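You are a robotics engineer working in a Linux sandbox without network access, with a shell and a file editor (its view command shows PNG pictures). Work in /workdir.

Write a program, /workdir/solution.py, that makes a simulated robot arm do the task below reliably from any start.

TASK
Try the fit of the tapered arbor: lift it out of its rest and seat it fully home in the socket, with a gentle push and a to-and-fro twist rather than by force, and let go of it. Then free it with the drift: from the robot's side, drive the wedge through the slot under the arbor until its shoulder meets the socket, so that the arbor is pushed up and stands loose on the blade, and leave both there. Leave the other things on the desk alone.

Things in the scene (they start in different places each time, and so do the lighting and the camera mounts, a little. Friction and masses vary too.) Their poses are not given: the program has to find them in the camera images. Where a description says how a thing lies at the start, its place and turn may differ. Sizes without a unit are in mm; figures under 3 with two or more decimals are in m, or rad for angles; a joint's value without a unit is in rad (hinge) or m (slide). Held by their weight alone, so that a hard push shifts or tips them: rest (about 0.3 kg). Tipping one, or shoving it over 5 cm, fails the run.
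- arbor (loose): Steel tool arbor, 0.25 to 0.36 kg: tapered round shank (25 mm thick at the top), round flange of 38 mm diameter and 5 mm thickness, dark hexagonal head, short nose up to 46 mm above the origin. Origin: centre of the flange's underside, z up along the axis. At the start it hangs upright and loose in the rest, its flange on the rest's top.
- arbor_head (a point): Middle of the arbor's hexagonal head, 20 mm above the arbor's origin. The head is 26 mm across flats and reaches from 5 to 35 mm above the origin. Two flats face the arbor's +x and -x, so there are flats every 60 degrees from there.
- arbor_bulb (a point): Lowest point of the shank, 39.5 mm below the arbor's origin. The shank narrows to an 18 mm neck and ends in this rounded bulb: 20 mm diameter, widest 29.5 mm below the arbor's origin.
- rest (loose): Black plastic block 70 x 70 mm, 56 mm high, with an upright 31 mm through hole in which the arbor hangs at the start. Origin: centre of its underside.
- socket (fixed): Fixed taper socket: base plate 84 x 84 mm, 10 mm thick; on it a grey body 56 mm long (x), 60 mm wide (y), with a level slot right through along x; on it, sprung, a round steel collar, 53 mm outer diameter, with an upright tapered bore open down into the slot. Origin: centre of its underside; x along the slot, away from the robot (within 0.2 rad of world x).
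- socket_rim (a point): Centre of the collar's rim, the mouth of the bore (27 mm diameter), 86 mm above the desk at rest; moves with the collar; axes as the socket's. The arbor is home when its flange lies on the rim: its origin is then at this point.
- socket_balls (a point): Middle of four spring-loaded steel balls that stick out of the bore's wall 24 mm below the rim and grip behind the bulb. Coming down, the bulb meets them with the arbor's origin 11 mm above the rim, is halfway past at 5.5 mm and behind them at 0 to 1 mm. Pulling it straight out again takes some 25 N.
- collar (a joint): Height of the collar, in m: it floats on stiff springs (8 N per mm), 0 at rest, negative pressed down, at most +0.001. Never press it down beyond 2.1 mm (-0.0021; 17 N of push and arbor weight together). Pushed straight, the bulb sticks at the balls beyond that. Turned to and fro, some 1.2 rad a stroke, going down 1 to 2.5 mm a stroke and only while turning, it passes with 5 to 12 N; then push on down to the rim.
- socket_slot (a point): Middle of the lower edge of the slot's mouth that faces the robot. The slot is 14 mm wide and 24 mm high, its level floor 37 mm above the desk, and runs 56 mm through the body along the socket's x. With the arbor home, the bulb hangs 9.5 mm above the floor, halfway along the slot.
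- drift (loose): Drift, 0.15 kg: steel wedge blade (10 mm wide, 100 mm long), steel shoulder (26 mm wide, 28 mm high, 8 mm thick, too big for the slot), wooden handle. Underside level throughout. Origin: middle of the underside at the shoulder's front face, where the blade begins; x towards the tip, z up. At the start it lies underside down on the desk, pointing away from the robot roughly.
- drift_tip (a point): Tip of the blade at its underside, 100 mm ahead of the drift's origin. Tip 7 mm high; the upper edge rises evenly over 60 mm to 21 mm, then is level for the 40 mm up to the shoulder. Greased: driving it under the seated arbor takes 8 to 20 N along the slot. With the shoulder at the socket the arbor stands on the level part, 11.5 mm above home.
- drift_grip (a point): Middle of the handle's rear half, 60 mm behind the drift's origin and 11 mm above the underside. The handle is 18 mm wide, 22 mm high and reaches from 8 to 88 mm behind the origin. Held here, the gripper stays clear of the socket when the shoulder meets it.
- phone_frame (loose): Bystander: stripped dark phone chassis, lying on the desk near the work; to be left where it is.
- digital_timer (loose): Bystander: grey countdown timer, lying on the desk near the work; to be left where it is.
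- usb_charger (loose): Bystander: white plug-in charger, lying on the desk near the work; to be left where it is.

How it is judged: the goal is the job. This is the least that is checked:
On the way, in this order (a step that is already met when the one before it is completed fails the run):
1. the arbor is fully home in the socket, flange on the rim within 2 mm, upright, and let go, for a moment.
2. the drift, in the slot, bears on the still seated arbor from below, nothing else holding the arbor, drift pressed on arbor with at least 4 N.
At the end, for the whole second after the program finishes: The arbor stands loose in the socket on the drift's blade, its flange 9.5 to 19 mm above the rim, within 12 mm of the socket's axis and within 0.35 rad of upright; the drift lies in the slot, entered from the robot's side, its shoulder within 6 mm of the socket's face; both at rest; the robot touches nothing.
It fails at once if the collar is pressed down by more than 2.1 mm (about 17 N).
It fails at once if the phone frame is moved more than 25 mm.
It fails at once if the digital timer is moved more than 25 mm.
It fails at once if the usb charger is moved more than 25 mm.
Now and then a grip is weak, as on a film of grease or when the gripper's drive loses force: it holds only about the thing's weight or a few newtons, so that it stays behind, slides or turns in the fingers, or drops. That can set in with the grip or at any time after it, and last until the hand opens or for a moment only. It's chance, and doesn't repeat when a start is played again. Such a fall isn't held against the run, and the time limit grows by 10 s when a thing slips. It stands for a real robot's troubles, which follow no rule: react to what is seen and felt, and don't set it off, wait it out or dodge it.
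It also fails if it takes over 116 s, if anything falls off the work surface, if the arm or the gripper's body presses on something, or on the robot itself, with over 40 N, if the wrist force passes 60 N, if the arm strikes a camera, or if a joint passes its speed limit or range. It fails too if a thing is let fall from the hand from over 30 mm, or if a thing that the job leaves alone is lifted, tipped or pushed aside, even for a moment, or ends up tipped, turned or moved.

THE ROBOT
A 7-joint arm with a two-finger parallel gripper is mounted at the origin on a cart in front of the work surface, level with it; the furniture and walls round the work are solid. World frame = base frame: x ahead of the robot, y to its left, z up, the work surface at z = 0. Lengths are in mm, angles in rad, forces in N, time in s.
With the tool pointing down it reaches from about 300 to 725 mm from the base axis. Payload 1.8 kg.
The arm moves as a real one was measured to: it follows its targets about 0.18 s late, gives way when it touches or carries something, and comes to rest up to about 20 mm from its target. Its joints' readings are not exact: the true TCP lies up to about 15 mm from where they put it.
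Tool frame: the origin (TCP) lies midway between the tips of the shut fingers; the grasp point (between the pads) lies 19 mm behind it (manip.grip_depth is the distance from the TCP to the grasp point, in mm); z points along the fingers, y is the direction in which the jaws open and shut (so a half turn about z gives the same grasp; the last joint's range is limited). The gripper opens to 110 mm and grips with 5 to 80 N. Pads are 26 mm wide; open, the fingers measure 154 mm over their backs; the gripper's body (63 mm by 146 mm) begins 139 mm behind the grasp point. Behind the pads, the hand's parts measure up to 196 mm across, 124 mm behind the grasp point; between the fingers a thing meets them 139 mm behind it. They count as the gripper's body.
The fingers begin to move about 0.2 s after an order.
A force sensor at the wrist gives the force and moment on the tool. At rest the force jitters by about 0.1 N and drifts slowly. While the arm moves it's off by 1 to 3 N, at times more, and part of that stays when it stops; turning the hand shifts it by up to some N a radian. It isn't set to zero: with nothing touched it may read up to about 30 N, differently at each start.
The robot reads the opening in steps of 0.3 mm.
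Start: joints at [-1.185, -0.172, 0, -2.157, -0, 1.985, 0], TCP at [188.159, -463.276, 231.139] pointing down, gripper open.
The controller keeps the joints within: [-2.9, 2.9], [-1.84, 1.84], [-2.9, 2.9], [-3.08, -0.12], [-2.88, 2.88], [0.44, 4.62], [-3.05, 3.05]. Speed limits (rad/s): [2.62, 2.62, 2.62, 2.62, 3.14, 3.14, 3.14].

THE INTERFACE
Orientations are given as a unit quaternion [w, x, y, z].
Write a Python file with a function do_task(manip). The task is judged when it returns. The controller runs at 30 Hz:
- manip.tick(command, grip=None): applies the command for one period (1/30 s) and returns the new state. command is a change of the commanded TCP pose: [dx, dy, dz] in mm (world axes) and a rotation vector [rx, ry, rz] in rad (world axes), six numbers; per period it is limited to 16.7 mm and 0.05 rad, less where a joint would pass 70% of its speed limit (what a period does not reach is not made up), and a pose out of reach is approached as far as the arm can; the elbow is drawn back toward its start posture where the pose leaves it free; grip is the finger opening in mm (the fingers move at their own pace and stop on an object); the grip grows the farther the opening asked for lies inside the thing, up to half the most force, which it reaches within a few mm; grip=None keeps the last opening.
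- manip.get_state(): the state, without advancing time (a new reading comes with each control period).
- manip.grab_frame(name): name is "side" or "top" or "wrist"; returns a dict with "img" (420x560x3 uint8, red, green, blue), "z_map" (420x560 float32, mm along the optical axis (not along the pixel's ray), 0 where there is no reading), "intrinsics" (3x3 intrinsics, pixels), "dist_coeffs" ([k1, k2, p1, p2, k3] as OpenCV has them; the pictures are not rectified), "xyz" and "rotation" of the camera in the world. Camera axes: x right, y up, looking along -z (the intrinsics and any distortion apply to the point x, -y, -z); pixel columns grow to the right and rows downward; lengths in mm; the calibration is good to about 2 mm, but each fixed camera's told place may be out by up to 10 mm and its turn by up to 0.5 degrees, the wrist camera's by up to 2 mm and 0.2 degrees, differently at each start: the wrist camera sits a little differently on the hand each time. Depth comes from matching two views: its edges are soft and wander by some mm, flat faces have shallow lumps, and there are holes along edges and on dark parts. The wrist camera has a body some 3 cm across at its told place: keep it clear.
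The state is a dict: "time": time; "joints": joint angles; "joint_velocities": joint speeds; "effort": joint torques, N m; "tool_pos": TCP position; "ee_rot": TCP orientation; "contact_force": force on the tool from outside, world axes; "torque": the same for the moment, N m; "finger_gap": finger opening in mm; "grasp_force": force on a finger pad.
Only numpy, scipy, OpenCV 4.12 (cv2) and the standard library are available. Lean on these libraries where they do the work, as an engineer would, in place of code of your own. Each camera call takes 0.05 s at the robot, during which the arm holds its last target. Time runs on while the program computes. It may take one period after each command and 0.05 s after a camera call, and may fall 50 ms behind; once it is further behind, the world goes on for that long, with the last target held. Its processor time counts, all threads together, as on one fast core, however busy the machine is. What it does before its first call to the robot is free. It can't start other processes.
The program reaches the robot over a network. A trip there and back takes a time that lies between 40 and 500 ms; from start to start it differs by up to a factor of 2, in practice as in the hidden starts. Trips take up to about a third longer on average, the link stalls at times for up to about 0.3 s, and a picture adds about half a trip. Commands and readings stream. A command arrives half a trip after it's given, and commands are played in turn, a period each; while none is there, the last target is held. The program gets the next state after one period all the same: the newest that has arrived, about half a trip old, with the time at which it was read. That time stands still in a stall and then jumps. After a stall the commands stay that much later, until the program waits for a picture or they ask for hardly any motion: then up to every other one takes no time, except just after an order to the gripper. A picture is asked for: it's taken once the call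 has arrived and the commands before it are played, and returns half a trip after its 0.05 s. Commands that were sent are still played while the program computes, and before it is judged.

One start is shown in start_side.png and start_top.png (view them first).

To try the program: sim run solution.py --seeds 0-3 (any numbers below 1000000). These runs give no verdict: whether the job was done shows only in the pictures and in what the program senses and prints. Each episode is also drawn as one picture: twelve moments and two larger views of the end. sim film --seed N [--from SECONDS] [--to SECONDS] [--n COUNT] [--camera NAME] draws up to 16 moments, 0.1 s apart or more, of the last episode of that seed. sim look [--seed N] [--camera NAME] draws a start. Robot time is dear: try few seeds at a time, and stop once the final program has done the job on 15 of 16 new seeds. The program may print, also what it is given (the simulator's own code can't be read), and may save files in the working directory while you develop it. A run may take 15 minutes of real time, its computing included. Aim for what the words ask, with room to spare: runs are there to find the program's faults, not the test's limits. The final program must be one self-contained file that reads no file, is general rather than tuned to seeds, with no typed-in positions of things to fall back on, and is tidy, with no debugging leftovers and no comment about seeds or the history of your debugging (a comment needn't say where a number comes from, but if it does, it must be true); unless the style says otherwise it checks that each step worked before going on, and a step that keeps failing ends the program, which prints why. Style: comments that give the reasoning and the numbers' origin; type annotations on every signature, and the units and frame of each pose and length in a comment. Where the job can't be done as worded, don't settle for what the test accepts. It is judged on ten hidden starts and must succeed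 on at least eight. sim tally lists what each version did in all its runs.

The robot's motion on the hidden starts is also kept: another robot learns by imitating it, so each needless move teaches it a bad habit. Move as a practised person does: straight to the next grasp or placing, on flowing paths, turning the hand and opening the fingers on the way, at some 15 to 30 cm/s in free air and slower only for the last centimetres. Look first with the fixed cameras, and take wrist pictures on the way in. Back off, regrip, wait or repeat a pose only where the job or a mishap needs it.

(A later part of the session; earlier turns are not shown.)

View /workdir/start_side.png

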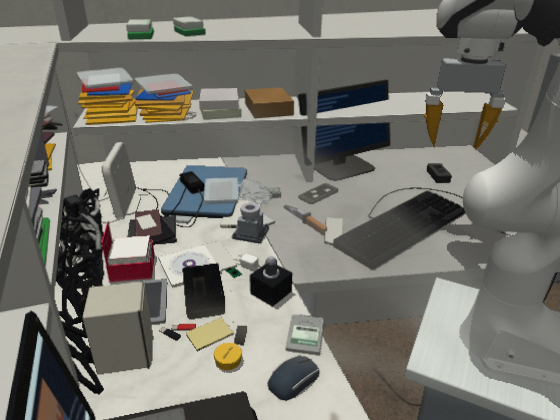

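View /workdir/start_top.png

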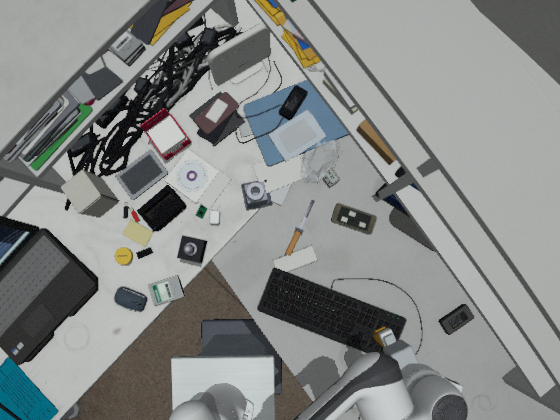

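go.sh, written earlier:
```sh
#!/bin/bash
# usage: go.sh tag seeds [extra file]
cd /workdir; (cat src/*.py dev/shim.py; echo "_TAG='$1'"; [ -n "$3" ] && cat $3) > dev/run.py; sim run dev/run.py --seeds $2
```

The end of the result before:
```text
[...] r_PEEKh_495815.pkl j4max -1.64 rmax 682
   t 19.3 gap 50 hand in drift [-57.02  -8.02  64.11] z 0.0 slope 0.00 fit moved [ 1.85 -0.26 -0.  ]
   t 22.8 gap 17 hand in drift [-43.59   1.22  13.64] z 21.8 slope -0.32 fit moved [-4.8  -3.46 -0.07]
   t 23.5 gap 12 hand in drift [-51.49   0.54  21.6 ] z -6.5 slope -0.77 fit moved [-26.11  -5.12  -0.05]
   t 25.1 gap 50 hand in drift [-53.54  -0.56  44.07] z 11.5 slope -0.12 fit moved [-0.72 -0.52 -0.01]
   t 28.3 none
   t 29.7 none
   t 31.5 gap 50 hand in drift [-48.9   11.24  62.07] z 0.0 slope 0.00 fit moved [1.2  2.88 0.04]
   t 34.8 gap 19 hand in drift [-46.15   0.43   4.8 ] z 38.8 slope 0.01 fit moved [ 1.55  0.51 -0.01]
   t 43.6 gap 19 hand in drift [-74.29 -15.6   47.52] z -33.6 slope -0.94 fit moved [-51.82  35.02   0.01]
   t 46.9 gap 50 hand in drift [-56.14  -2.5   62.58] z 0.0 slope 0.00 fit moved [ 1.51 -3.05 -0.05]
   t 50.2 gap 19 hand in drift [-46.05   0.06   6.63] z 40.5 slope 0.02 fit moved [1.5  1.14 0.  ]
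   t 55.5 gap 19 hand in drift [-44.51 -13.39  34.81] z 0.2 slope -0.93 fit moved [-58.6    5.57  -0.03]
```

```bash
cd /workdir && python - <<'E'
def sub(fn, old, new):
    s=open(fn).read(); assert s.count(old)==1,(fn,old[:50],s.count(old)); open(fn,'w').write(s.replace(old,new))
b,c,d='src/b_arm.py','src/c_see.py','src/d_task.py'
sub(c,'''        return cv2.inRange(cv2.cvtColor(self.frame["img"], cv2.COLOR_RGB2HSV), (6, 105, 35), (19, 255, 255)) > 0
''','''        mask = cv2.inRange(cv2.cvtColor(self.frame["img"], cv2.COLOR_RGB2HSV), (6, 105, 35), (19, 255, 255)) > 0
        if self.hand is not None:  # in shade the open fingers have that colour too
            x, y, z = self.hand.local(self.points[mask]).T
            mask[mask] = (z > 3) | (np.abs(x) > 30) | (np.abs(y) < 18)
        return mask
''')
sub(c,'''        slope, height = np.polyfit(x[top], z[top] - HANDLE_HEIGHT, 1)
        guess = guess @ Pose(UP * height + [HANDLE_HEIGHT * slope, 0, 0], turn([0, -np.arctan(slope), 0]))
''','''        slope, height = np.polyfit(x[top], z[top] - HANDLE_HEIGHT, 1)
        if abs(slope) > 0.45:
            raise Failure("the drift stands too steeply to be taken")
        guess = guess @ Pose(UP * height + [HANDLE_HEIGHT * slope, 0, 0], turn([0, -np.arctan(slope), 0]))
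''')
sub(d,'''        print("The drift needs a new grip.")
        try:
''','''        print("The drift needs a new grip.")
        view = arm.look()  # now with open fingers
        try:
''')
sub(d,'''        view = arm.look()
        nose = find_nose(view, view.hand.p, 16''','''        view = arm.look()  # now with open fingers
        nose = find_nose(view, view.hand.p, 16''')
sub(d,'''        if arm.pose.p[2] < end.p[2] + 25 or arm.goal.p[2] < end.p[2] + 0.5:
            arm.hold(lambda: arm.pose.p[2] < end.p[2] + 4, arm.delay)
        if arm.pose.p[2] < end.p[2] + 15 or not holding(arm, HEAD_WIDTH):
''','''        arm.hold(lambda: arm.pose.p[2] < end.p[2] + 4, arm.delay)
        if arm.pose.p[2] < end.p[2] + 15 or not holding(arm, HEAD_WIDTH):
''')
sub(d,'''        arm.look()
        end = start''','''        arm.look()  # for the desk's height and a fresh zero of the force
        end = start''')
# a more faithful imitation: once the thing has left the fingers they close, as they would for real
sub('dev/h_drop.py','''    if _W['last'] > width + 5 or''','''    if s.log[-1]['grasp_force'] < 0.02 or _W['last'] > width + 5 or''')
E
python dev/t10.py | grep -E "gap (4|5)[0-9]|none" | head -60; cat dev/fake.py | head -80
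```

```text
   t 18.2 gap 50 hand in drift [-56.84   0.17  63.73] z 0.0 slope 0.00 fit moved [ 1.74  0.25 -0.01]
   t 19.0 gap 50 hand in drift [-65.86  10.81  64.54] z 0.0 slope 0.00 fit moved [ 1.9  -0.21 -0.01]
   t 18.2 gap 50 hand in drift [-64.1   13.07  64.74] z 0.0 slope 0.00 fit moved [ 1.91 -0.24 -0.  ]
from common import *
MS=[4.97,.647,3.229,3.588,1.226,1.667,.7355]
CM=np.array([(.0039,.0021,-.0476),(-.0031,-.0287,.0035),(.0275,.0393,-.0665),(-.0532,.1044,.0275),(-.012,.0411,-.0384),(.0601,-.0141,-.0105),(.0105,-.0043,.0616)])
IN=np.array([(.7,.7,.009),(.008,.028,.026),(.037,.036,.011),(.026,.02,.028),(.036,.029,.0086),(.002,.0044,.0054),(.0125,.01,.0048)])
def mass(q):
    Ts=fk(q,True);M=np.eye(7)*.15
    Z=np.array([T[:3,2] for T in Ts]);O=np.array([T[:3,3] for T in Ts])/1000
    for k,m,c,I in [(k,MS[k],CM[k],IN[k]) for k in range(7)]+[(6,1.2,np.array([0,0,.17]),np.array([.006,.004,.003]))]:
        R=Ts[k][:3,:3];Jv=np.cross(Z,O[k]+R@c-O).T;Jw=Z.T.copy();Jv[:,k+1:]=0;Jw[:,k+1:]=0
        M+=m*Jv.T@Jv+Jw.T@R@np.diag(I)@R.T@Jw
    return M
class Fake:
    grip_depth=18.9
    def __init__(s,rtt=.27,f=(.85,.8,.45,1.05,.55,.72,.45),b=(0,0,0,0,0,0,0),seed=0,ext=None):
        s.q=np.array([-1.185,-0.1643,0,-2.156,0,1.9854,0]);s.qd=s.q.copy();s.qf=s.q.copy();s.dq=np.zeros(7);s.f=np.array(f);s.b=np.array(b);s.rtt=rtt
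        s.t=0;s.hist=[];s.queue=[];s.fr=np.zeros(7);s.rng=np.random.default_rng(seed);s.ext=ext;s.F=np.zeros(3);s.stall=0;s.g=110;s.rec()
    def rec(s):
        _,p,R=jac(s.q);x=Ro.from_matrix(R).as_quat()
        s.hist.append(dict(time=s.t,joints=s.q.copy(),joint_velocities=s.dq.copy(),tool_pos=p,ee_rot=np.r_[x[3],x[:3]],contact_force=s.F.copy(),torque=np.zeros(3),finger_gap=s.g,grasp_force=0))
    def period(s):
        if s.queue and s.queue[0][0]<=s.t+1e-6:
            c=s.queue.pop(0)[1];J,p,R=jac(s.qd);p=p+c[:3];R=Ro.from_rotvec(c[3:]).as_matrix()@R
            Jp=np.linalg.pinv(J);s.qd=s.qd-.025*(np.eye(7)-Jp@J)[:,2]*s.qd[2]
            for i in range(2):
                J,p1,R1=jac(s.qd);s.qd=s.qd+np.linalg.pinv(J)@np.r_[(p-p1)/1000,Ro.from_matrix(R@R1.T).as_rotvec()]
        J=jac(s.q,107)[0];K=np.diag([40,30,50,25,35,25,10.])+J.T@np.diag([400]*3+[15]*3)@J;D=np.diag([4,6,5,5,3,2,1.])+J.T@np.diag([37]*3+[2]*3)@J
        M=mass(s.q);h=1/240;A=np.linalg.inv(M+h*D);Jt,p,_=jac(s.q);q0=s.q.copy()
        for i in range(8):
            s.qf+=(s.qd-s.qf)*h/.05
            if s.ext: s.F=s.ext(p+1000*Jt[:3]@(s.q-q0),1000*Jt[:3]@s.dq)
            v=A@(M@s.dq+h*(K@(s.qf-s.q)-s.b+Jt[:3].T@s.F+s.fr))
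            for it in range(6):
                for j in range(7):
                    n=min(max(s.fr[j]-v[j]/(h*A[j,j]),-s.f[j]),s.f[j]);v+=A[:,j]*h*(n-s.fr[j]);s.fr[j]=n
            s.dq=v;s.q=s.q+h*v
        s.t+=1/30;s.rec()
    def get_state(s): return s.hist[max(0,len(s.hist)-1-int(round(s.rtt*15)))]
    def tick(s,c,grip=None):
        if grip is not None: s.g=grip
        s.queue.append((s.t+s.rtt/2,np.array(c,float)));s.period();return s.get_state()
    def grab_frame(s,n):
        while s.queue: s.period()
        for i in range(int((.05+s.rtt)*30)): s.period()
if __name__=='__main__':
    log,fr=pickle.load(open('data/c1_499004.pkl','rb'));m=Fake();pics={i for _,i,_,_ in fr}
    p=fr[0][3]['tool_pos'];R=q2R(fr[0][3]['ee_rot']);out=[]
    for i,l in enumerate(log):
        if i in pics:m.grab_frame('')
        out.append(m.tick(np.r_[l[0]-p,Ro.from_matrix(l[1]@R.T).as_rotvec()]));p,R=l[0],l[1]
    def err(S): return np.array([np.r_[np.clip(s['tool_pos']-l[0],-12,12),np.clip(Ro.from_matrix(q2R(s['ee_rot'])@l[1].T).as_rotvec(),-.04,.04)] for s,l in zip(S,log)])
    a=err([l[3] for l in log]);b=err(out);t=np.arange(len(log))/30
    plot([(n+' real, model',t,np.c_[a[:,k],b[:,k]]) for k,n in enumerate('x y z rx ry rz'.split())],'pics/p.png')
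    np.set_printoptions(precision=2,suppress=True)
    for i in (300,600,960):
        q=log[i][3]['joints'];J=jac(q,107)[0];K=np.diag([40,30,50,25,35,25,10.])+J.T@np.diag([400]*3+[15]*3)@J;Jt=jac(q)[0]
        print(Jt@np.linalg.inv(K)@Jt.T*1000, 1/np.diag(Jt@np.linalg.inv(mass(q))@Jt.T))
Traceback (most recent call last):
  File "/workdir/dev/t10.py", line 12, in <module>
    m=S.measure_drift(v,g);print('   t %.1f gap %.0f'%(l['time'],l['finger_gap']),'hand in drift',m.local(v.hand.p),'z %.1f slope %.2f'%(m.p[2],m.R[2,0]),'fit moved',m.minus(g)[[0,1,5]])
  File "sol", line 677, in measure_drift
S.Failure: the drift stands too steeply to be taken
```

```bash
cd /workdir && sed -i "s/if n!='wrist' or/if n!='wrist' or l['finger_gap']<40 or/" dev/t10.py && python dev/t10.py 2>&1 | grep -vE "j4max" | awk '$12!="0.0" || /none/' | tail -42
cat > dev/cases.json <<'E'
[[18,0.0,99,17.8],[18,0.7,99,17.8],[18,2.5,99,17.8],[26,0.0,99,25.8]]
E
dev/go.sh PEEKi 23-26 dev/h_drop.py
```

```text
   t 29.6 gap 48 hand in drift [-19.92  -0.82   3.96] z 39.9 slope 0.00 fit moved [ 0.67  1.03 -0.02]
   t 31.2 gap 50 hand in drift [-54.73  -1.97  61.  ] z 0.0 slope 0.00 fit moved [ 1.77 -0.2   0.  ]
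   t 32.7 none
   t 25.1 gap 50 hand in drift [-53.54  -0.56  44.07] z 11.5 slope -0.12 fit moved [-0.72 -0.52 -0.01]
seed 23: ran (42.84 s, 0.67 s of it while the program computed)
  peaks (forces smoothed over 0.04 s; joint_speed as a share of its limit): {'wrist_N': 18.87, 'joint_speed': 0.43}
  printed:
    CASE [18, 0.7, 99, 17.8]
    grip 23.715 [-0.07 -0.83  1.42 -0.   -0.    0.  ]
    held [-0.2   0.    8.58] [-0.18  0.43  8.94] [657.78 -68.57  -0.27] -0.14904
    0 10.6 7.6 2.8 8.5 [-0.2 -0.4  1. ]
    1 9.2 7.6 7.7 8.5 [-0.2  0.7  7.9]
    2 8.3 7.6 8.1 8.5 [-0.5 -0.8  8. ]
    3 6.2 7.6 9.1 8.5 [ 0.8 -0.4  6.9]
    4 0.0 7.6 9.7 8.5 [ 1.  -0.2  5.8]
    5 0.4 7.6 9.9 8.5 [ 0.9 -0.3  6.3]
    nose [ 1.49 -0.54 -0.19]
    drift [ 500.55 -259.47    0.  ] 0.0 15.81 [-0.02 -0.27  1.08 -0.    0.    0.  ]
    The drift is slipping in the fingers.
    The drift needs a new grip.
    drift [ 500.62 -261.47    0.  ] 0.0 15.555000000000001 [ 0.56  0.08  0.2  -0.   -0.   -0.  ]
    The drift is slipping in the fingers.
    The drift needs a new grip.
    drift [ 501.92 -260.64    0.  ] 0.0 15.045000000000002 [ 1.11 -0.12  0.33 -0.   -0.   -0.  ]
    held [ -0.47   0.34   0.06   0.13 -10.12  -0.63]
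    support 0.528249204158783
    mouth [-1.23 -0.75  0.27  0.    0.    0.  ]
    entry 0.3772448971810519
    driven 101.46306972994397 -0.37135885200830554 15.003787369052594 9.633609856178197 162 True
    Done: the arbor stands 12.0 mm above home, the shoulder 0.3 mm from the socket.
    collar peak 8.8 delay 0.32..0.52
    data/r_PEEKi_478832.pkl
seed 24: ran (41.3 s, 0.57 s of it while the program computed)
  peaks (forces smoothed over 0.04 s; joint_speed as a share of its limit): {'wrist_N': 18.78, 'joint_speed': 0.4}
  printed:
    CASE [18, 2.5, 99, 17.8]
    grip 23.715 [-0.92 -0.28  1.33  0.   -0.    0.01]
    held [-0.95  0.    8.68] [-1.   -1.99  8.94] [ 630.77 -112.03   -0.51] 0.009680000000000018
    0 10.7 7.6 2.8 8.5 [-0.2 -0.8  2.2]
    1 9.2 7.6 7.6 8.5 [ 0.6 -0.4  8. ]
    2 7.9 7.6 7.9 8.5 [-0.3 -0.2  6.9]
    3 5.7 7.6 8.9 8.5 [0.3 0.2 8.2]
    4 0.2 7.6 9.7 8.5 [ 1.3 -0.9  6.8]
    nose [ 2.2  -1.87 -0.38]
    drift [ 538.93 -312.04    0.  ] 0.0 15.81 [-0.27  0.22  1.02  0.    0.   -0.  ]
    held [-0.11 -1.56 -0.11 -0.39 -5.1   1.88]
    support 0.7357735633850098
    mouth [-0.37 -0.    0.51  0.    0.    0.  ]
    driven -6.778253778882324 -0.19986977386668722 -0.053239739392795006 0.0 33 False
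    The drift has not gone in.
    The drift is slipping in the fingers.
    The drift needs a new grip.
    drift [ 537.74 -311.16    0.  ] 0.0 15.81 [ 0.74  0.78 -0.39  0.    0.   -0.01]
    held [-0.63 -1.42 -0.01 -0.06 -7.23  0.31]
    support 0.7276310324668884
    mouth [ 0.   -0.07  0.    0.    0.    0.  ]
    entry 0.8426870750153769
    driven 101.53580206661894 -0.6609050949993287 14.728939462697403 8.057802831172125 150 True
    Done: the arbor stands 10.8 mm above home, the shoulder 0.8 mm from the socket.
    collar peak 8.8 delay 0.32..0.50
    data/r_PEEKi_492748.pkl
seed 25: ran (34.93 s, 0.48 s of it while the program computed)
  peaks (forces smoothed over 0.04 s; joint_speed as a share of its limit): {'wrist_N': 15.9, 'joint_speed': 0.4}
  printed:
    CASE [26, 0.0, 99, 25.8]
    grip 23.715 [-0.93  0.05  1.35  0.   -0.   -0.  ]
    The arbor needs a new grip.
    grip 23.715 [ 0.13  0.52  1.12  0.   -0.    0.  ]
    held [ 0.18 -0.    8.88] [ 0.48 -1.73  8.95] [ 657.33 -146.12   -0.22] -0.04336000000000001
    0 11.2 7.6 2.8 8.5 [0.1 0.4 2.9]
    1 9.3 7.6 6.5 8.5 [0.5 0.6 9. ]
    2 7.9 7.6 8.0 8.5 [ 1.1 -0.2  7.3]
    3 4.9 7.6 8.9 8.5 [1.  0.5 7.6]
    4 -0.7 7.6 9.8 8.5 [0.7 0.  5.9]
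    5 -0.7 7.6 10.0 8.5 [1.6 0.3 5.5]
    nose [ 2.07 -0.25  0.23]
    drift [ 541.18 -278.17    0.  ] 0.0 15.045000000000002 [-0.43  0.79  1.15 -0.    0.    0.  ]
    held [ -0.59  -0.96  -0.2    0.16 -11.06  -0.78]
    support 0.5759047269821167
    mouth [0.31 1.02 0.22 0.   0.   0.  ]
    entry 0.08446646668535353
    driven 100.58238618779242 -0.875517422115594 10.900785375835008 7.490131156343911 144 True
    Done: the arbor stands 11.3 mm above home, the shoulder 1.7 mm from the socket.
    collar peak 9.4 delay 0.28..0.44
    data/r_PEEKi_476756.pkl
seed 26: ran (37.78 s, 0.51 s of it while the program computed)
  peaks (forces smoothed over 0.04 s; joint_speed as a share of its limit): {'wrist_N': 18.84, 'joint_speed': 0.4}
  printed:
    CASE [18, 0.0, 99, 17.8]
    grip 23.715 [-1.02 -0.13  1.44  0.    0.   -0.  ]
    held [-1.03 -0.    8.56] [-1.11 -1.02  9.01] [ 623.74 -127.29   -0.8 ] 0.10159999999999997
    0 10.2 7.6 2.8 8.5 [-0.7 -0.1  0.5]
    1 9.2 7.6 8.1 8.5 [-0.4  0.5  8.1]
    2 7.8 7.6 8.2 8.5 [0.6 0.2 8.5]
    3 5.5 7.6 9.5 8.5 [0.8 0.3 7.3]
    4 -0.2 7.6 9.8 8.5 [-0.9 -0.5  8.6]
    5 -0.2 7.6 9.8 8.5 [-1.3 -0.7  8.6]
    nose [ 1.88 -0.47 -0.38]
    drift [ 530.29 -276.01    0.  ] 0.0 15.81 [-0.54  0.51  1.01  0.   -0.   -0.  ]
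    The drift is slipping in the fingers.
    The drift needs a new grip.
    drift [ 530.37 -273.96    0.  ] 0.0 15.555000000000001 [ 0.12 -0.68 -0.16 -0.    0.    0.  ]
    held [ 0.85  0.06  0.25  0.48 -4.36 -2.35]
    support 0.7264278531074524
    mouth [-2.01 -0.28  0.8   0.    0.    0.  ]
    entry 0.3995686456612574
    driven 102.39457162526041 -1.095476730173617 16.070337264675345 6.485285315892787 157 True
    Done: the arbor stands 10.4 mm above home, the shoulder -0.3 mm from the socket.
    collar peak 9.0 delay 0.36..0.57
    data/r_PEEKi_471362.pkl
seed 23 drawn, picture: /workdir/pics/film_35_23.png
seed 24 drawn, picture: /workdir/pics/film_35_24.png
seed 25 drawn, picture: /workdir/pics/film_35_25.png
seed 26 drawn, picture: /workdir/pics/film_35_26.png
4 run
```

```bash
cd /workdir && python dev/ev.py | tail -4; python dev/pl.py data/r_PEEKi_478832.pkl 17 43
```

View /workdir/pics/p.png

View /workdir/pics/film_35_24.png

```text
data/r_PEEKi_471362.pkl ['g8 after 0.55 at 21.4 lasts 0.89 force 1.4 gap 16.3..17.9 (opened)']
data/r_PEEKi_492748.pkl ['g8 after 3.64 at 24.0 lasts 2.37 force 1.5 gap 17.1..18.1 (opened)']
data/r_PEEKi_476756.pkl ['g16 after 0.44 at 5.7 lasts 0.32 force 2.3 gap 24.2..25.8 (opened)']
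data/r_PEEKi_478832.pkl ['g8 after 1.22 at 22.6 lasts 2.01 force 1.4 gap 16.6..17.9 (opened)', 'g8 after 0.19 at 27.0 lasts 0.49 force 12.5 gap 15.8..16.6 (opened)']
[('top', np.float64(0.4)), ('wrist', np.float64(4.0)), ('wrist', np.float64(8.2)), ('wrist', np.float64(16.9)), ('wrist', np.float64(19.7)), ('wrist', np.float64(25.0)), ('wrist', np.float64(25.7)), ('wrist', np.float64(28.0)), ('wrist', np.float64(28.6)), ('wrist', np.float64(31.9)), ('wrist', np.float64(38.3)), ('wrist', np.float64(40.4)), ('top', np.float64(40.4))]
```

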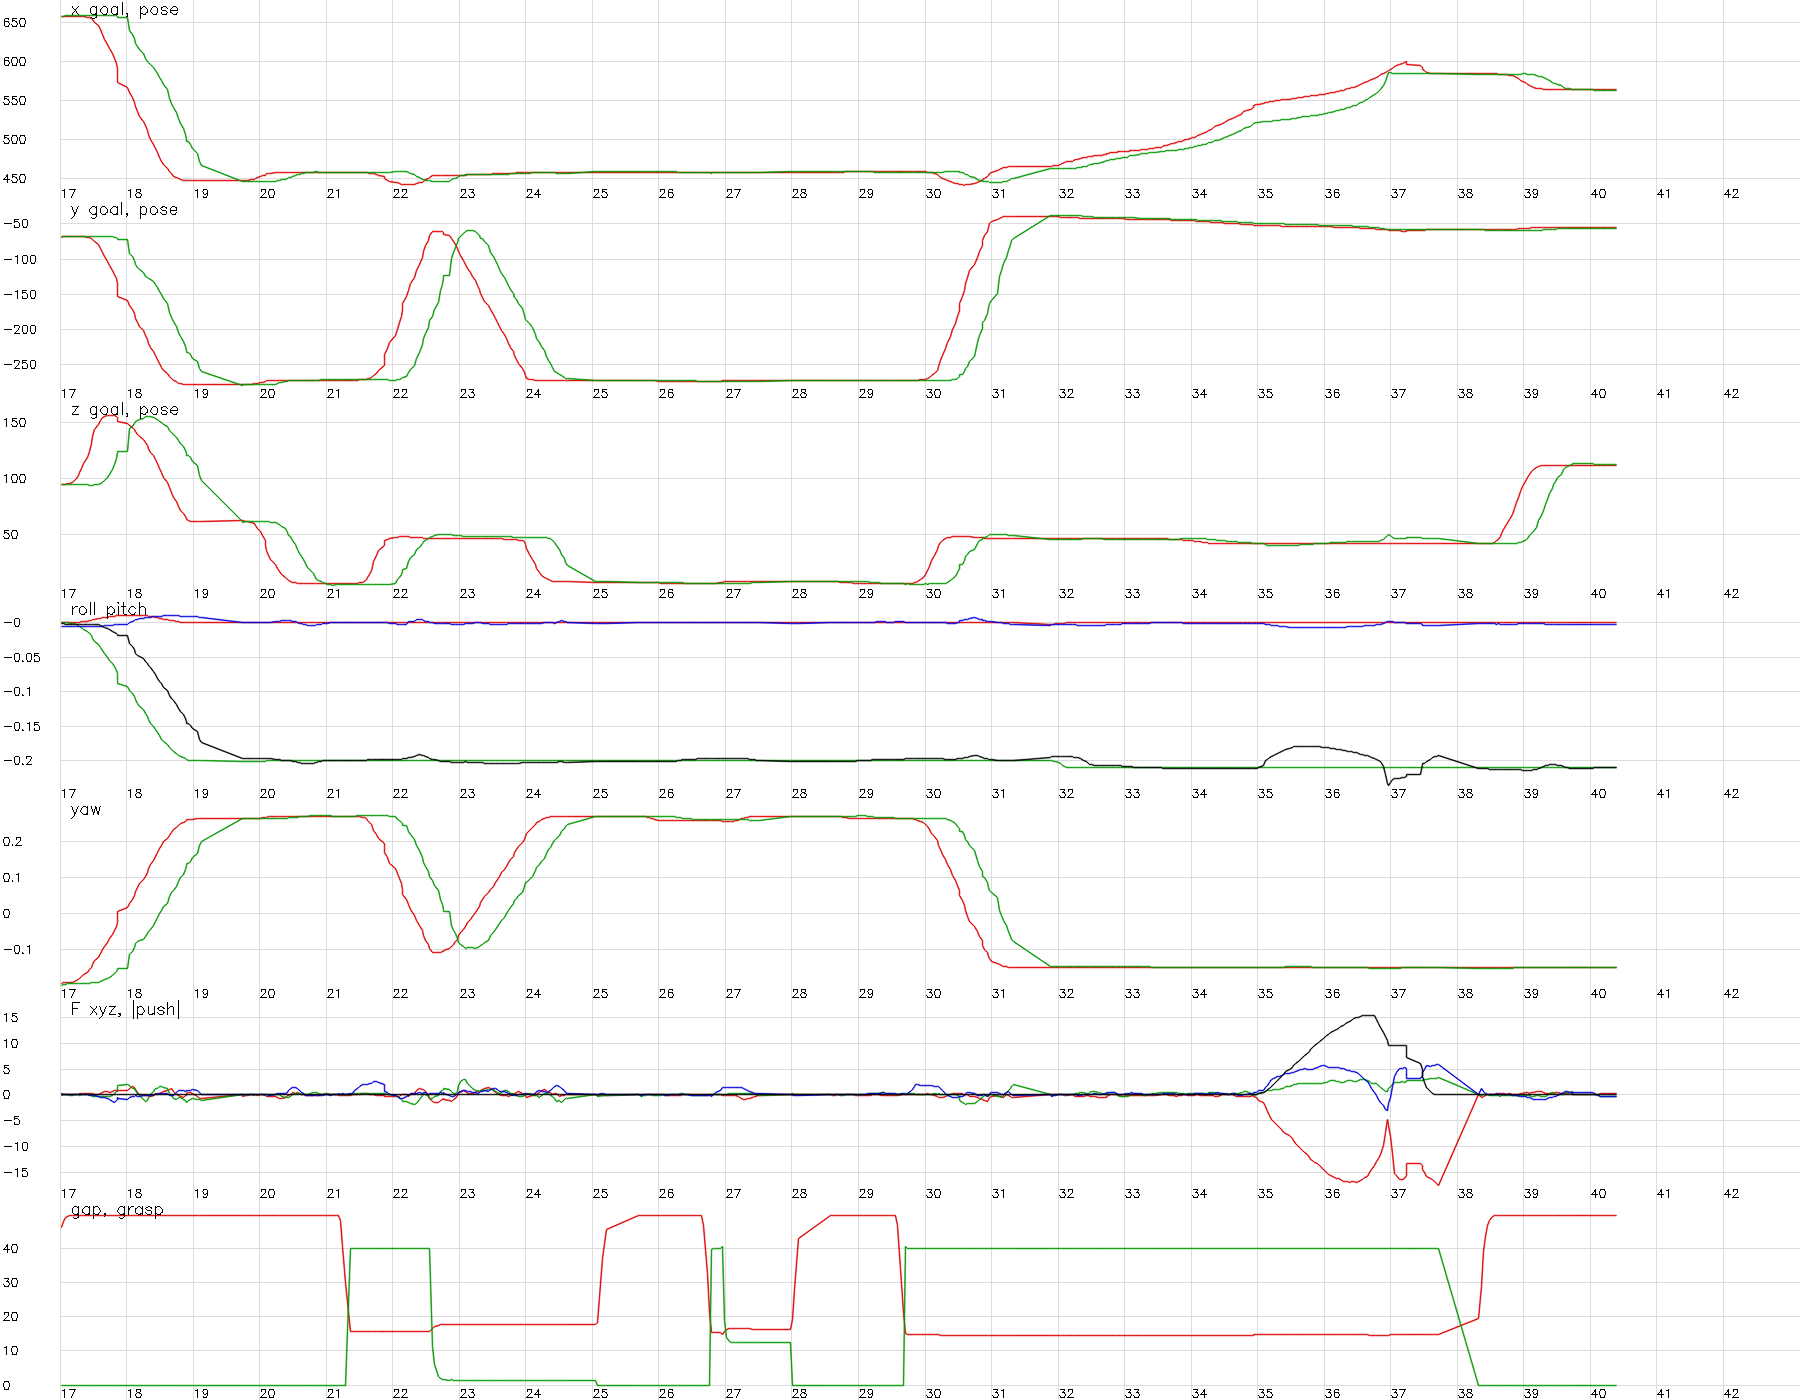

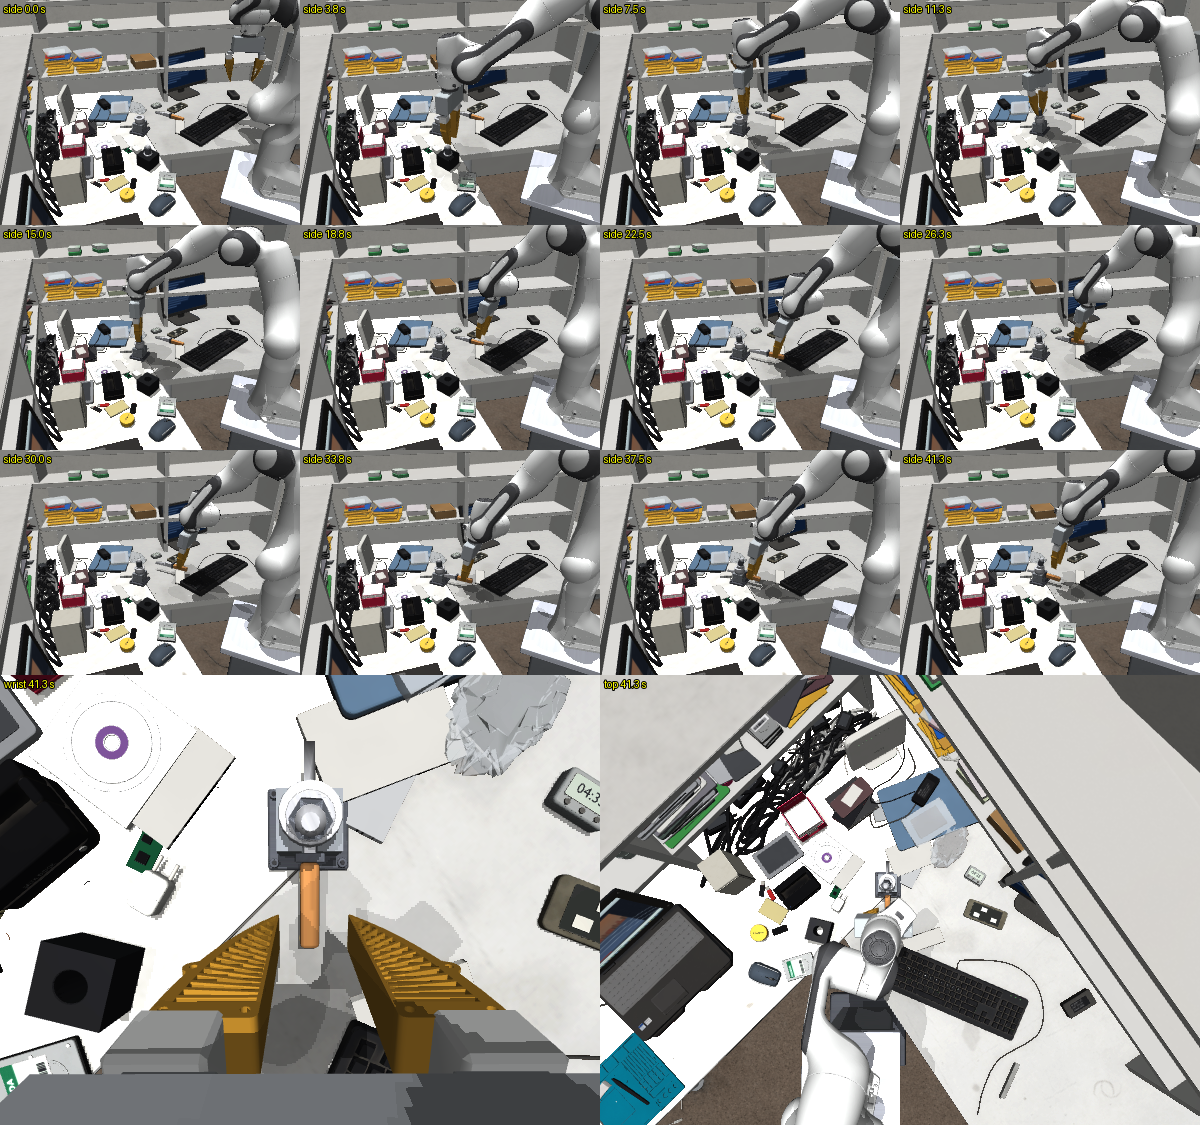

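```bash
cd /workdir && python - <<'E'
import sys;sys.path.insert(0,'dev')
from lib import *
allf=[]
for fn in sorted(glob.glob('data/r_*.pkl'),key=os.path.getmtime):
    log,fr=pickle.load(open(fn,'rb'));f=np.array([l['grasp_force'] for l in log]);m=(f>20)&(f<38.5)
    runs=[(round(log[i]['time'],1),f[i:i+8].round(0).tolist()) for i in range(1,len(f)-3) if m[i] and m[i+1] and m[i+2] and not m[i-1] and log[i+2]['time']>log[i+1]['time']>log[i]['time']]
    if runs: print(fn,runs)
E
cat > dev/cases.json <<'E'
[[18,0.9,99,18.6],[18,3.3,99,18.6],[18,4.3,99,18.6]]
E
dev/go.sh PEEKj 27-29 dev/h_drop.py | grep -vE "^    [0-9] "
```

```text
data/r_c_483612.pkl [(5.9, [32.0, 31.0, 30.0, 30.0, 30.0, 30.0, 30.0, 30.0])]
data/r_PEEKg_467040.pkl [(32.1, [22.0, 22.0, 22.0, 22.0, 22.0, 22.0, 22.0, 22.0]), (32.8, [21.0, 22.0, 22.0, 22.0, 21.0, 21.0, 21.0, 21.0])]
seed 27: ran (38.69 s, 0.4 s of it while the program computed)
  peaks (forces smoothed over 0.04 s; joint_speed as a share of its limit): {'wrist_N': 15.95, 'joint_speed': 0.4}
  printed:
    CASE [18, 4.3, 99, 18.6]
    grip 23.715 [-0.13 -0.91  0.84 -0.    0.   -0.  ]
    held [-0.15  0.    9.16] [-0.04  1.16  9.47] [ 660.47 -118.95   -0.11] -0.058719999999999994
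    nose [ 1.   -0.38 -0.28]
    drift [ 520.55 -319.91    0.  ] 0.0 15.81 [ 1.84 -0.58  1.26  0.   -0.   -0.  ]
    The drift is slipping in the fingers.
    The drift needs a new grip.
    drift [ 524.33 -322.91    0.  ] 0.0 15.045000000000002 [-0.54  0.65 -0.05  0.    0.    0.  ]
    held [ -0.17   1.2    0.07   1.95 -11.83  -9.32]
    support 0.5902730822563171
    mouth [0.25 0.09 0.11 0.   0.   0.  ]
    entry 0.2113522279960813
    driven 101.17121196919264 -0.8472044236231802 13.079767509362826 6.897582449191967 149 True
    Done: the arbor stands 11.1 mm above home, the shoulder 1.3 mm from the socket.
    collar peak 9.4 delay 0.32..0.54
    data/r_PEEKj_486110.pkl
seed 28: ran (33.06 s, 0.42 s of it while the program computed)
  peaks (forces smoothed over 0.04 s; joint_speed as a share of its limit): {'wrist_N': 9.96, 'joint_speed': 0.4}
  printed:
    CASE [18, 3.3, 99, 18.6]
    grip 23.715 [-1.01  0.05  0.95  0.    0.   -0.  ]
    held [-1.   -0.    9.05] [-0.28 -0.56  9.44] [665.01 -38.44  -0.51] -0.18399999999999997
    nose [ 2.58 -0.87 -0.19]
    drift [ 543.57 -245.46    0.  ] 0.0 15.81 [-0.24  0.65  0.4   0.    0.   -0.  ]
    The drift is slipping in the fingers.
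    The drift needs a new grip.
    drift [ 543.01 -237.43    0.  ] 0.0 19.634999999999998 [ 1.54  1.16  1.38  0.   -0.    0.  ]
    held [ -2.47  -1.77   2.65   5.3   17.2  -27.33]
    Stopped: the drift has rolled on to its side.
    collar peak 9.1 delay 0.35..0.51
    data/r_PEEKj_465446.pkl
seed 29: ran (34.61 s, 0.47 s of it while the program computed)
  peaks (forces smoothed over 0.04 s; joint_speed as a share of its limit): {'wrist_N': 16.97, 'joint_speed': 0.42}
  printed:
    CASE [18, 0.9, 99, 18.6]
    grip 23.715 [-0.79  0.19  1.28  0.   -0.   -0.  ]
    held [-0.79  0.    8.72] [-0.73 -0.38  8.84] [631.67 -85.23  -0.16] -0.08272000000000002
    nose [ 1.66  0.03 -0.2 ]
    drift [ 542.46 -248.      0.  ] 0.0 15.81 [-0.69  0.27  1.37 -0.    0.    0.  ]
    The drift is slipping in the fingers.
    The drift needs a new grip.
    drift [ 542.11 -247.78    0.  ] 0.0 14.790000000000001 [-0.66  0.67  0.93 -0.   -0.    0.  ]
    held [ 0.18  0.07  0.2   1.25 -7.28 -6.03]
    support 0.7292993664741516
    mouth [-0.56  1.22  0.16  0.    0.    0.  ]
    entry 0.7638056078582985
    driven 101.47529579236253 -1.096331096925619 12.401983029627608 8.223889667610242 157 True
    Done: the arbor stands 11.3 mm above home, the shoulder 0.3 mm from the socket.
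    collar peak 9.2 delay 0.29..0.49
    data/r_PEEKj_497601.pkl
seed 27 drawn, picture: /workdir/pics/film_38_27.png
seed 28 drawn, picture: /workdir/pics/film_38_28.png
seed 29 drawn, picture: /workdir/pics/film_38_29.png
3 run
```

```bash
cd /workdir && python dev/ev.py | tail -3; python dev/pl.py data/r_PEEKj_465446.pkl 19 33; python dev/frames.py data/r_PEEKj_465446.pkl; python - <<'E'
import sys;sys.path.insert(0,'dev')
from lib import *
log,fr=pickle.load(open('data/r_c_483612.pkl','rb'))
print([(round(l['time'],1),round(l['grasp_force']),round(l['finger_gap'],1)) for l in log if 5.4<l['time']<18][::6])
E
```

View /workdir/pics/p.png

View /workdir/pics/m.png

```text
data/r_PEEKj_486110.pkl ['g8 after 1.26 at 21.7 lasts 0.00 force 14.2 gap 16.6..16.6']
data/r_PEEKj_497601.pkl ['g8 after 0.20 at 19.3 lasts 0.53 force 5.7 gap 16.1..17.3 (opened)']
data/r_PEEKj_465446.pkl ['g8 after 0.37 at 21.4 lasts 0.72 force 14.1 gap 8.2..16.6 (opened)']
[('top', np.float64(0.5)), ('wrist', np.float64(3.8)), ('wrist', np.float64(7.8)), ('wrist', np.float64(16.6)), ('wrist', np.float64(19.4)), ('wrist', np.float64(22.7)), ('wrist', np.float64(23.3)), ('wrist', np.float64(27.0)), ('wrist', np.float64(29.7)), ('wrist', np.float64(30.8)), ('top', np.float64(30.8))]
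[(5.4, 0, 50.0), (5.6, 0, 32.9), (5.8, 40, 23.7), (6.0, 30, 23.7), (6.2, 30, 23.7), (6.4, 30, 23.7), (6.6, 30, 23.7), (6.8, 30, 23.5), (7.0, 30, 23.7), (7.2, 30, 23.7), (7.4, 30, 23.7), (7.6, 30, 23.7), (8.3, 30, 23.7), (8.5, 30, 23.7), (8.7, 30, 23.7), (8.9, 30, 23.7), (9.1, 30, 23.7), (9.3, 30, 23.7), (9.5, 30, 23.7), (9.6, 30, 23.7), (9.9, 30, 23.7), (10.1, 30, 23.7), (10.3, 30, 23.5), (10.5, 30, 23.5), (10.7, 30, 23.7), (10.9, 30, 23.7), (11.1, 30, 23.7), (11.3, 30, 23.7), (11.5, 30, 23.7), (11.7, 30, 23.7), (11.9, 30, 23.7), (12.1, 30, 23.7), (12.3, 30, 23.7), (12.5, 30, 24.0), (12.7, 30, 23.7), (12.9, 30, 24.0), (13.1, 30, 24.0), (13.3, 30, 24.0), (13.5, 30, 24.0), (13.7, 30, 24.0), (13.9, 30, 23.7), (14.1, 30, 24.0), (14.3, 30, 24.0), (14.5, 30, 24.0), (14.7, 30, 24.0), (14.9, 30, 24.0), (15.1, 30, 24.0), (15.3, 30, 23.7), (15.5, 30, 24.0), (15.7, 30, 24.0), (15.9, 30, 24.0), (16.1, 30, 24.0), (16.3, 30, 23.7), (16.5, 30, 23.7), (16.7, 30, 23.7), (17.4, 0, 49.2), (17.6, 0, 50.0), (17.8, 0, 50.0)]
```

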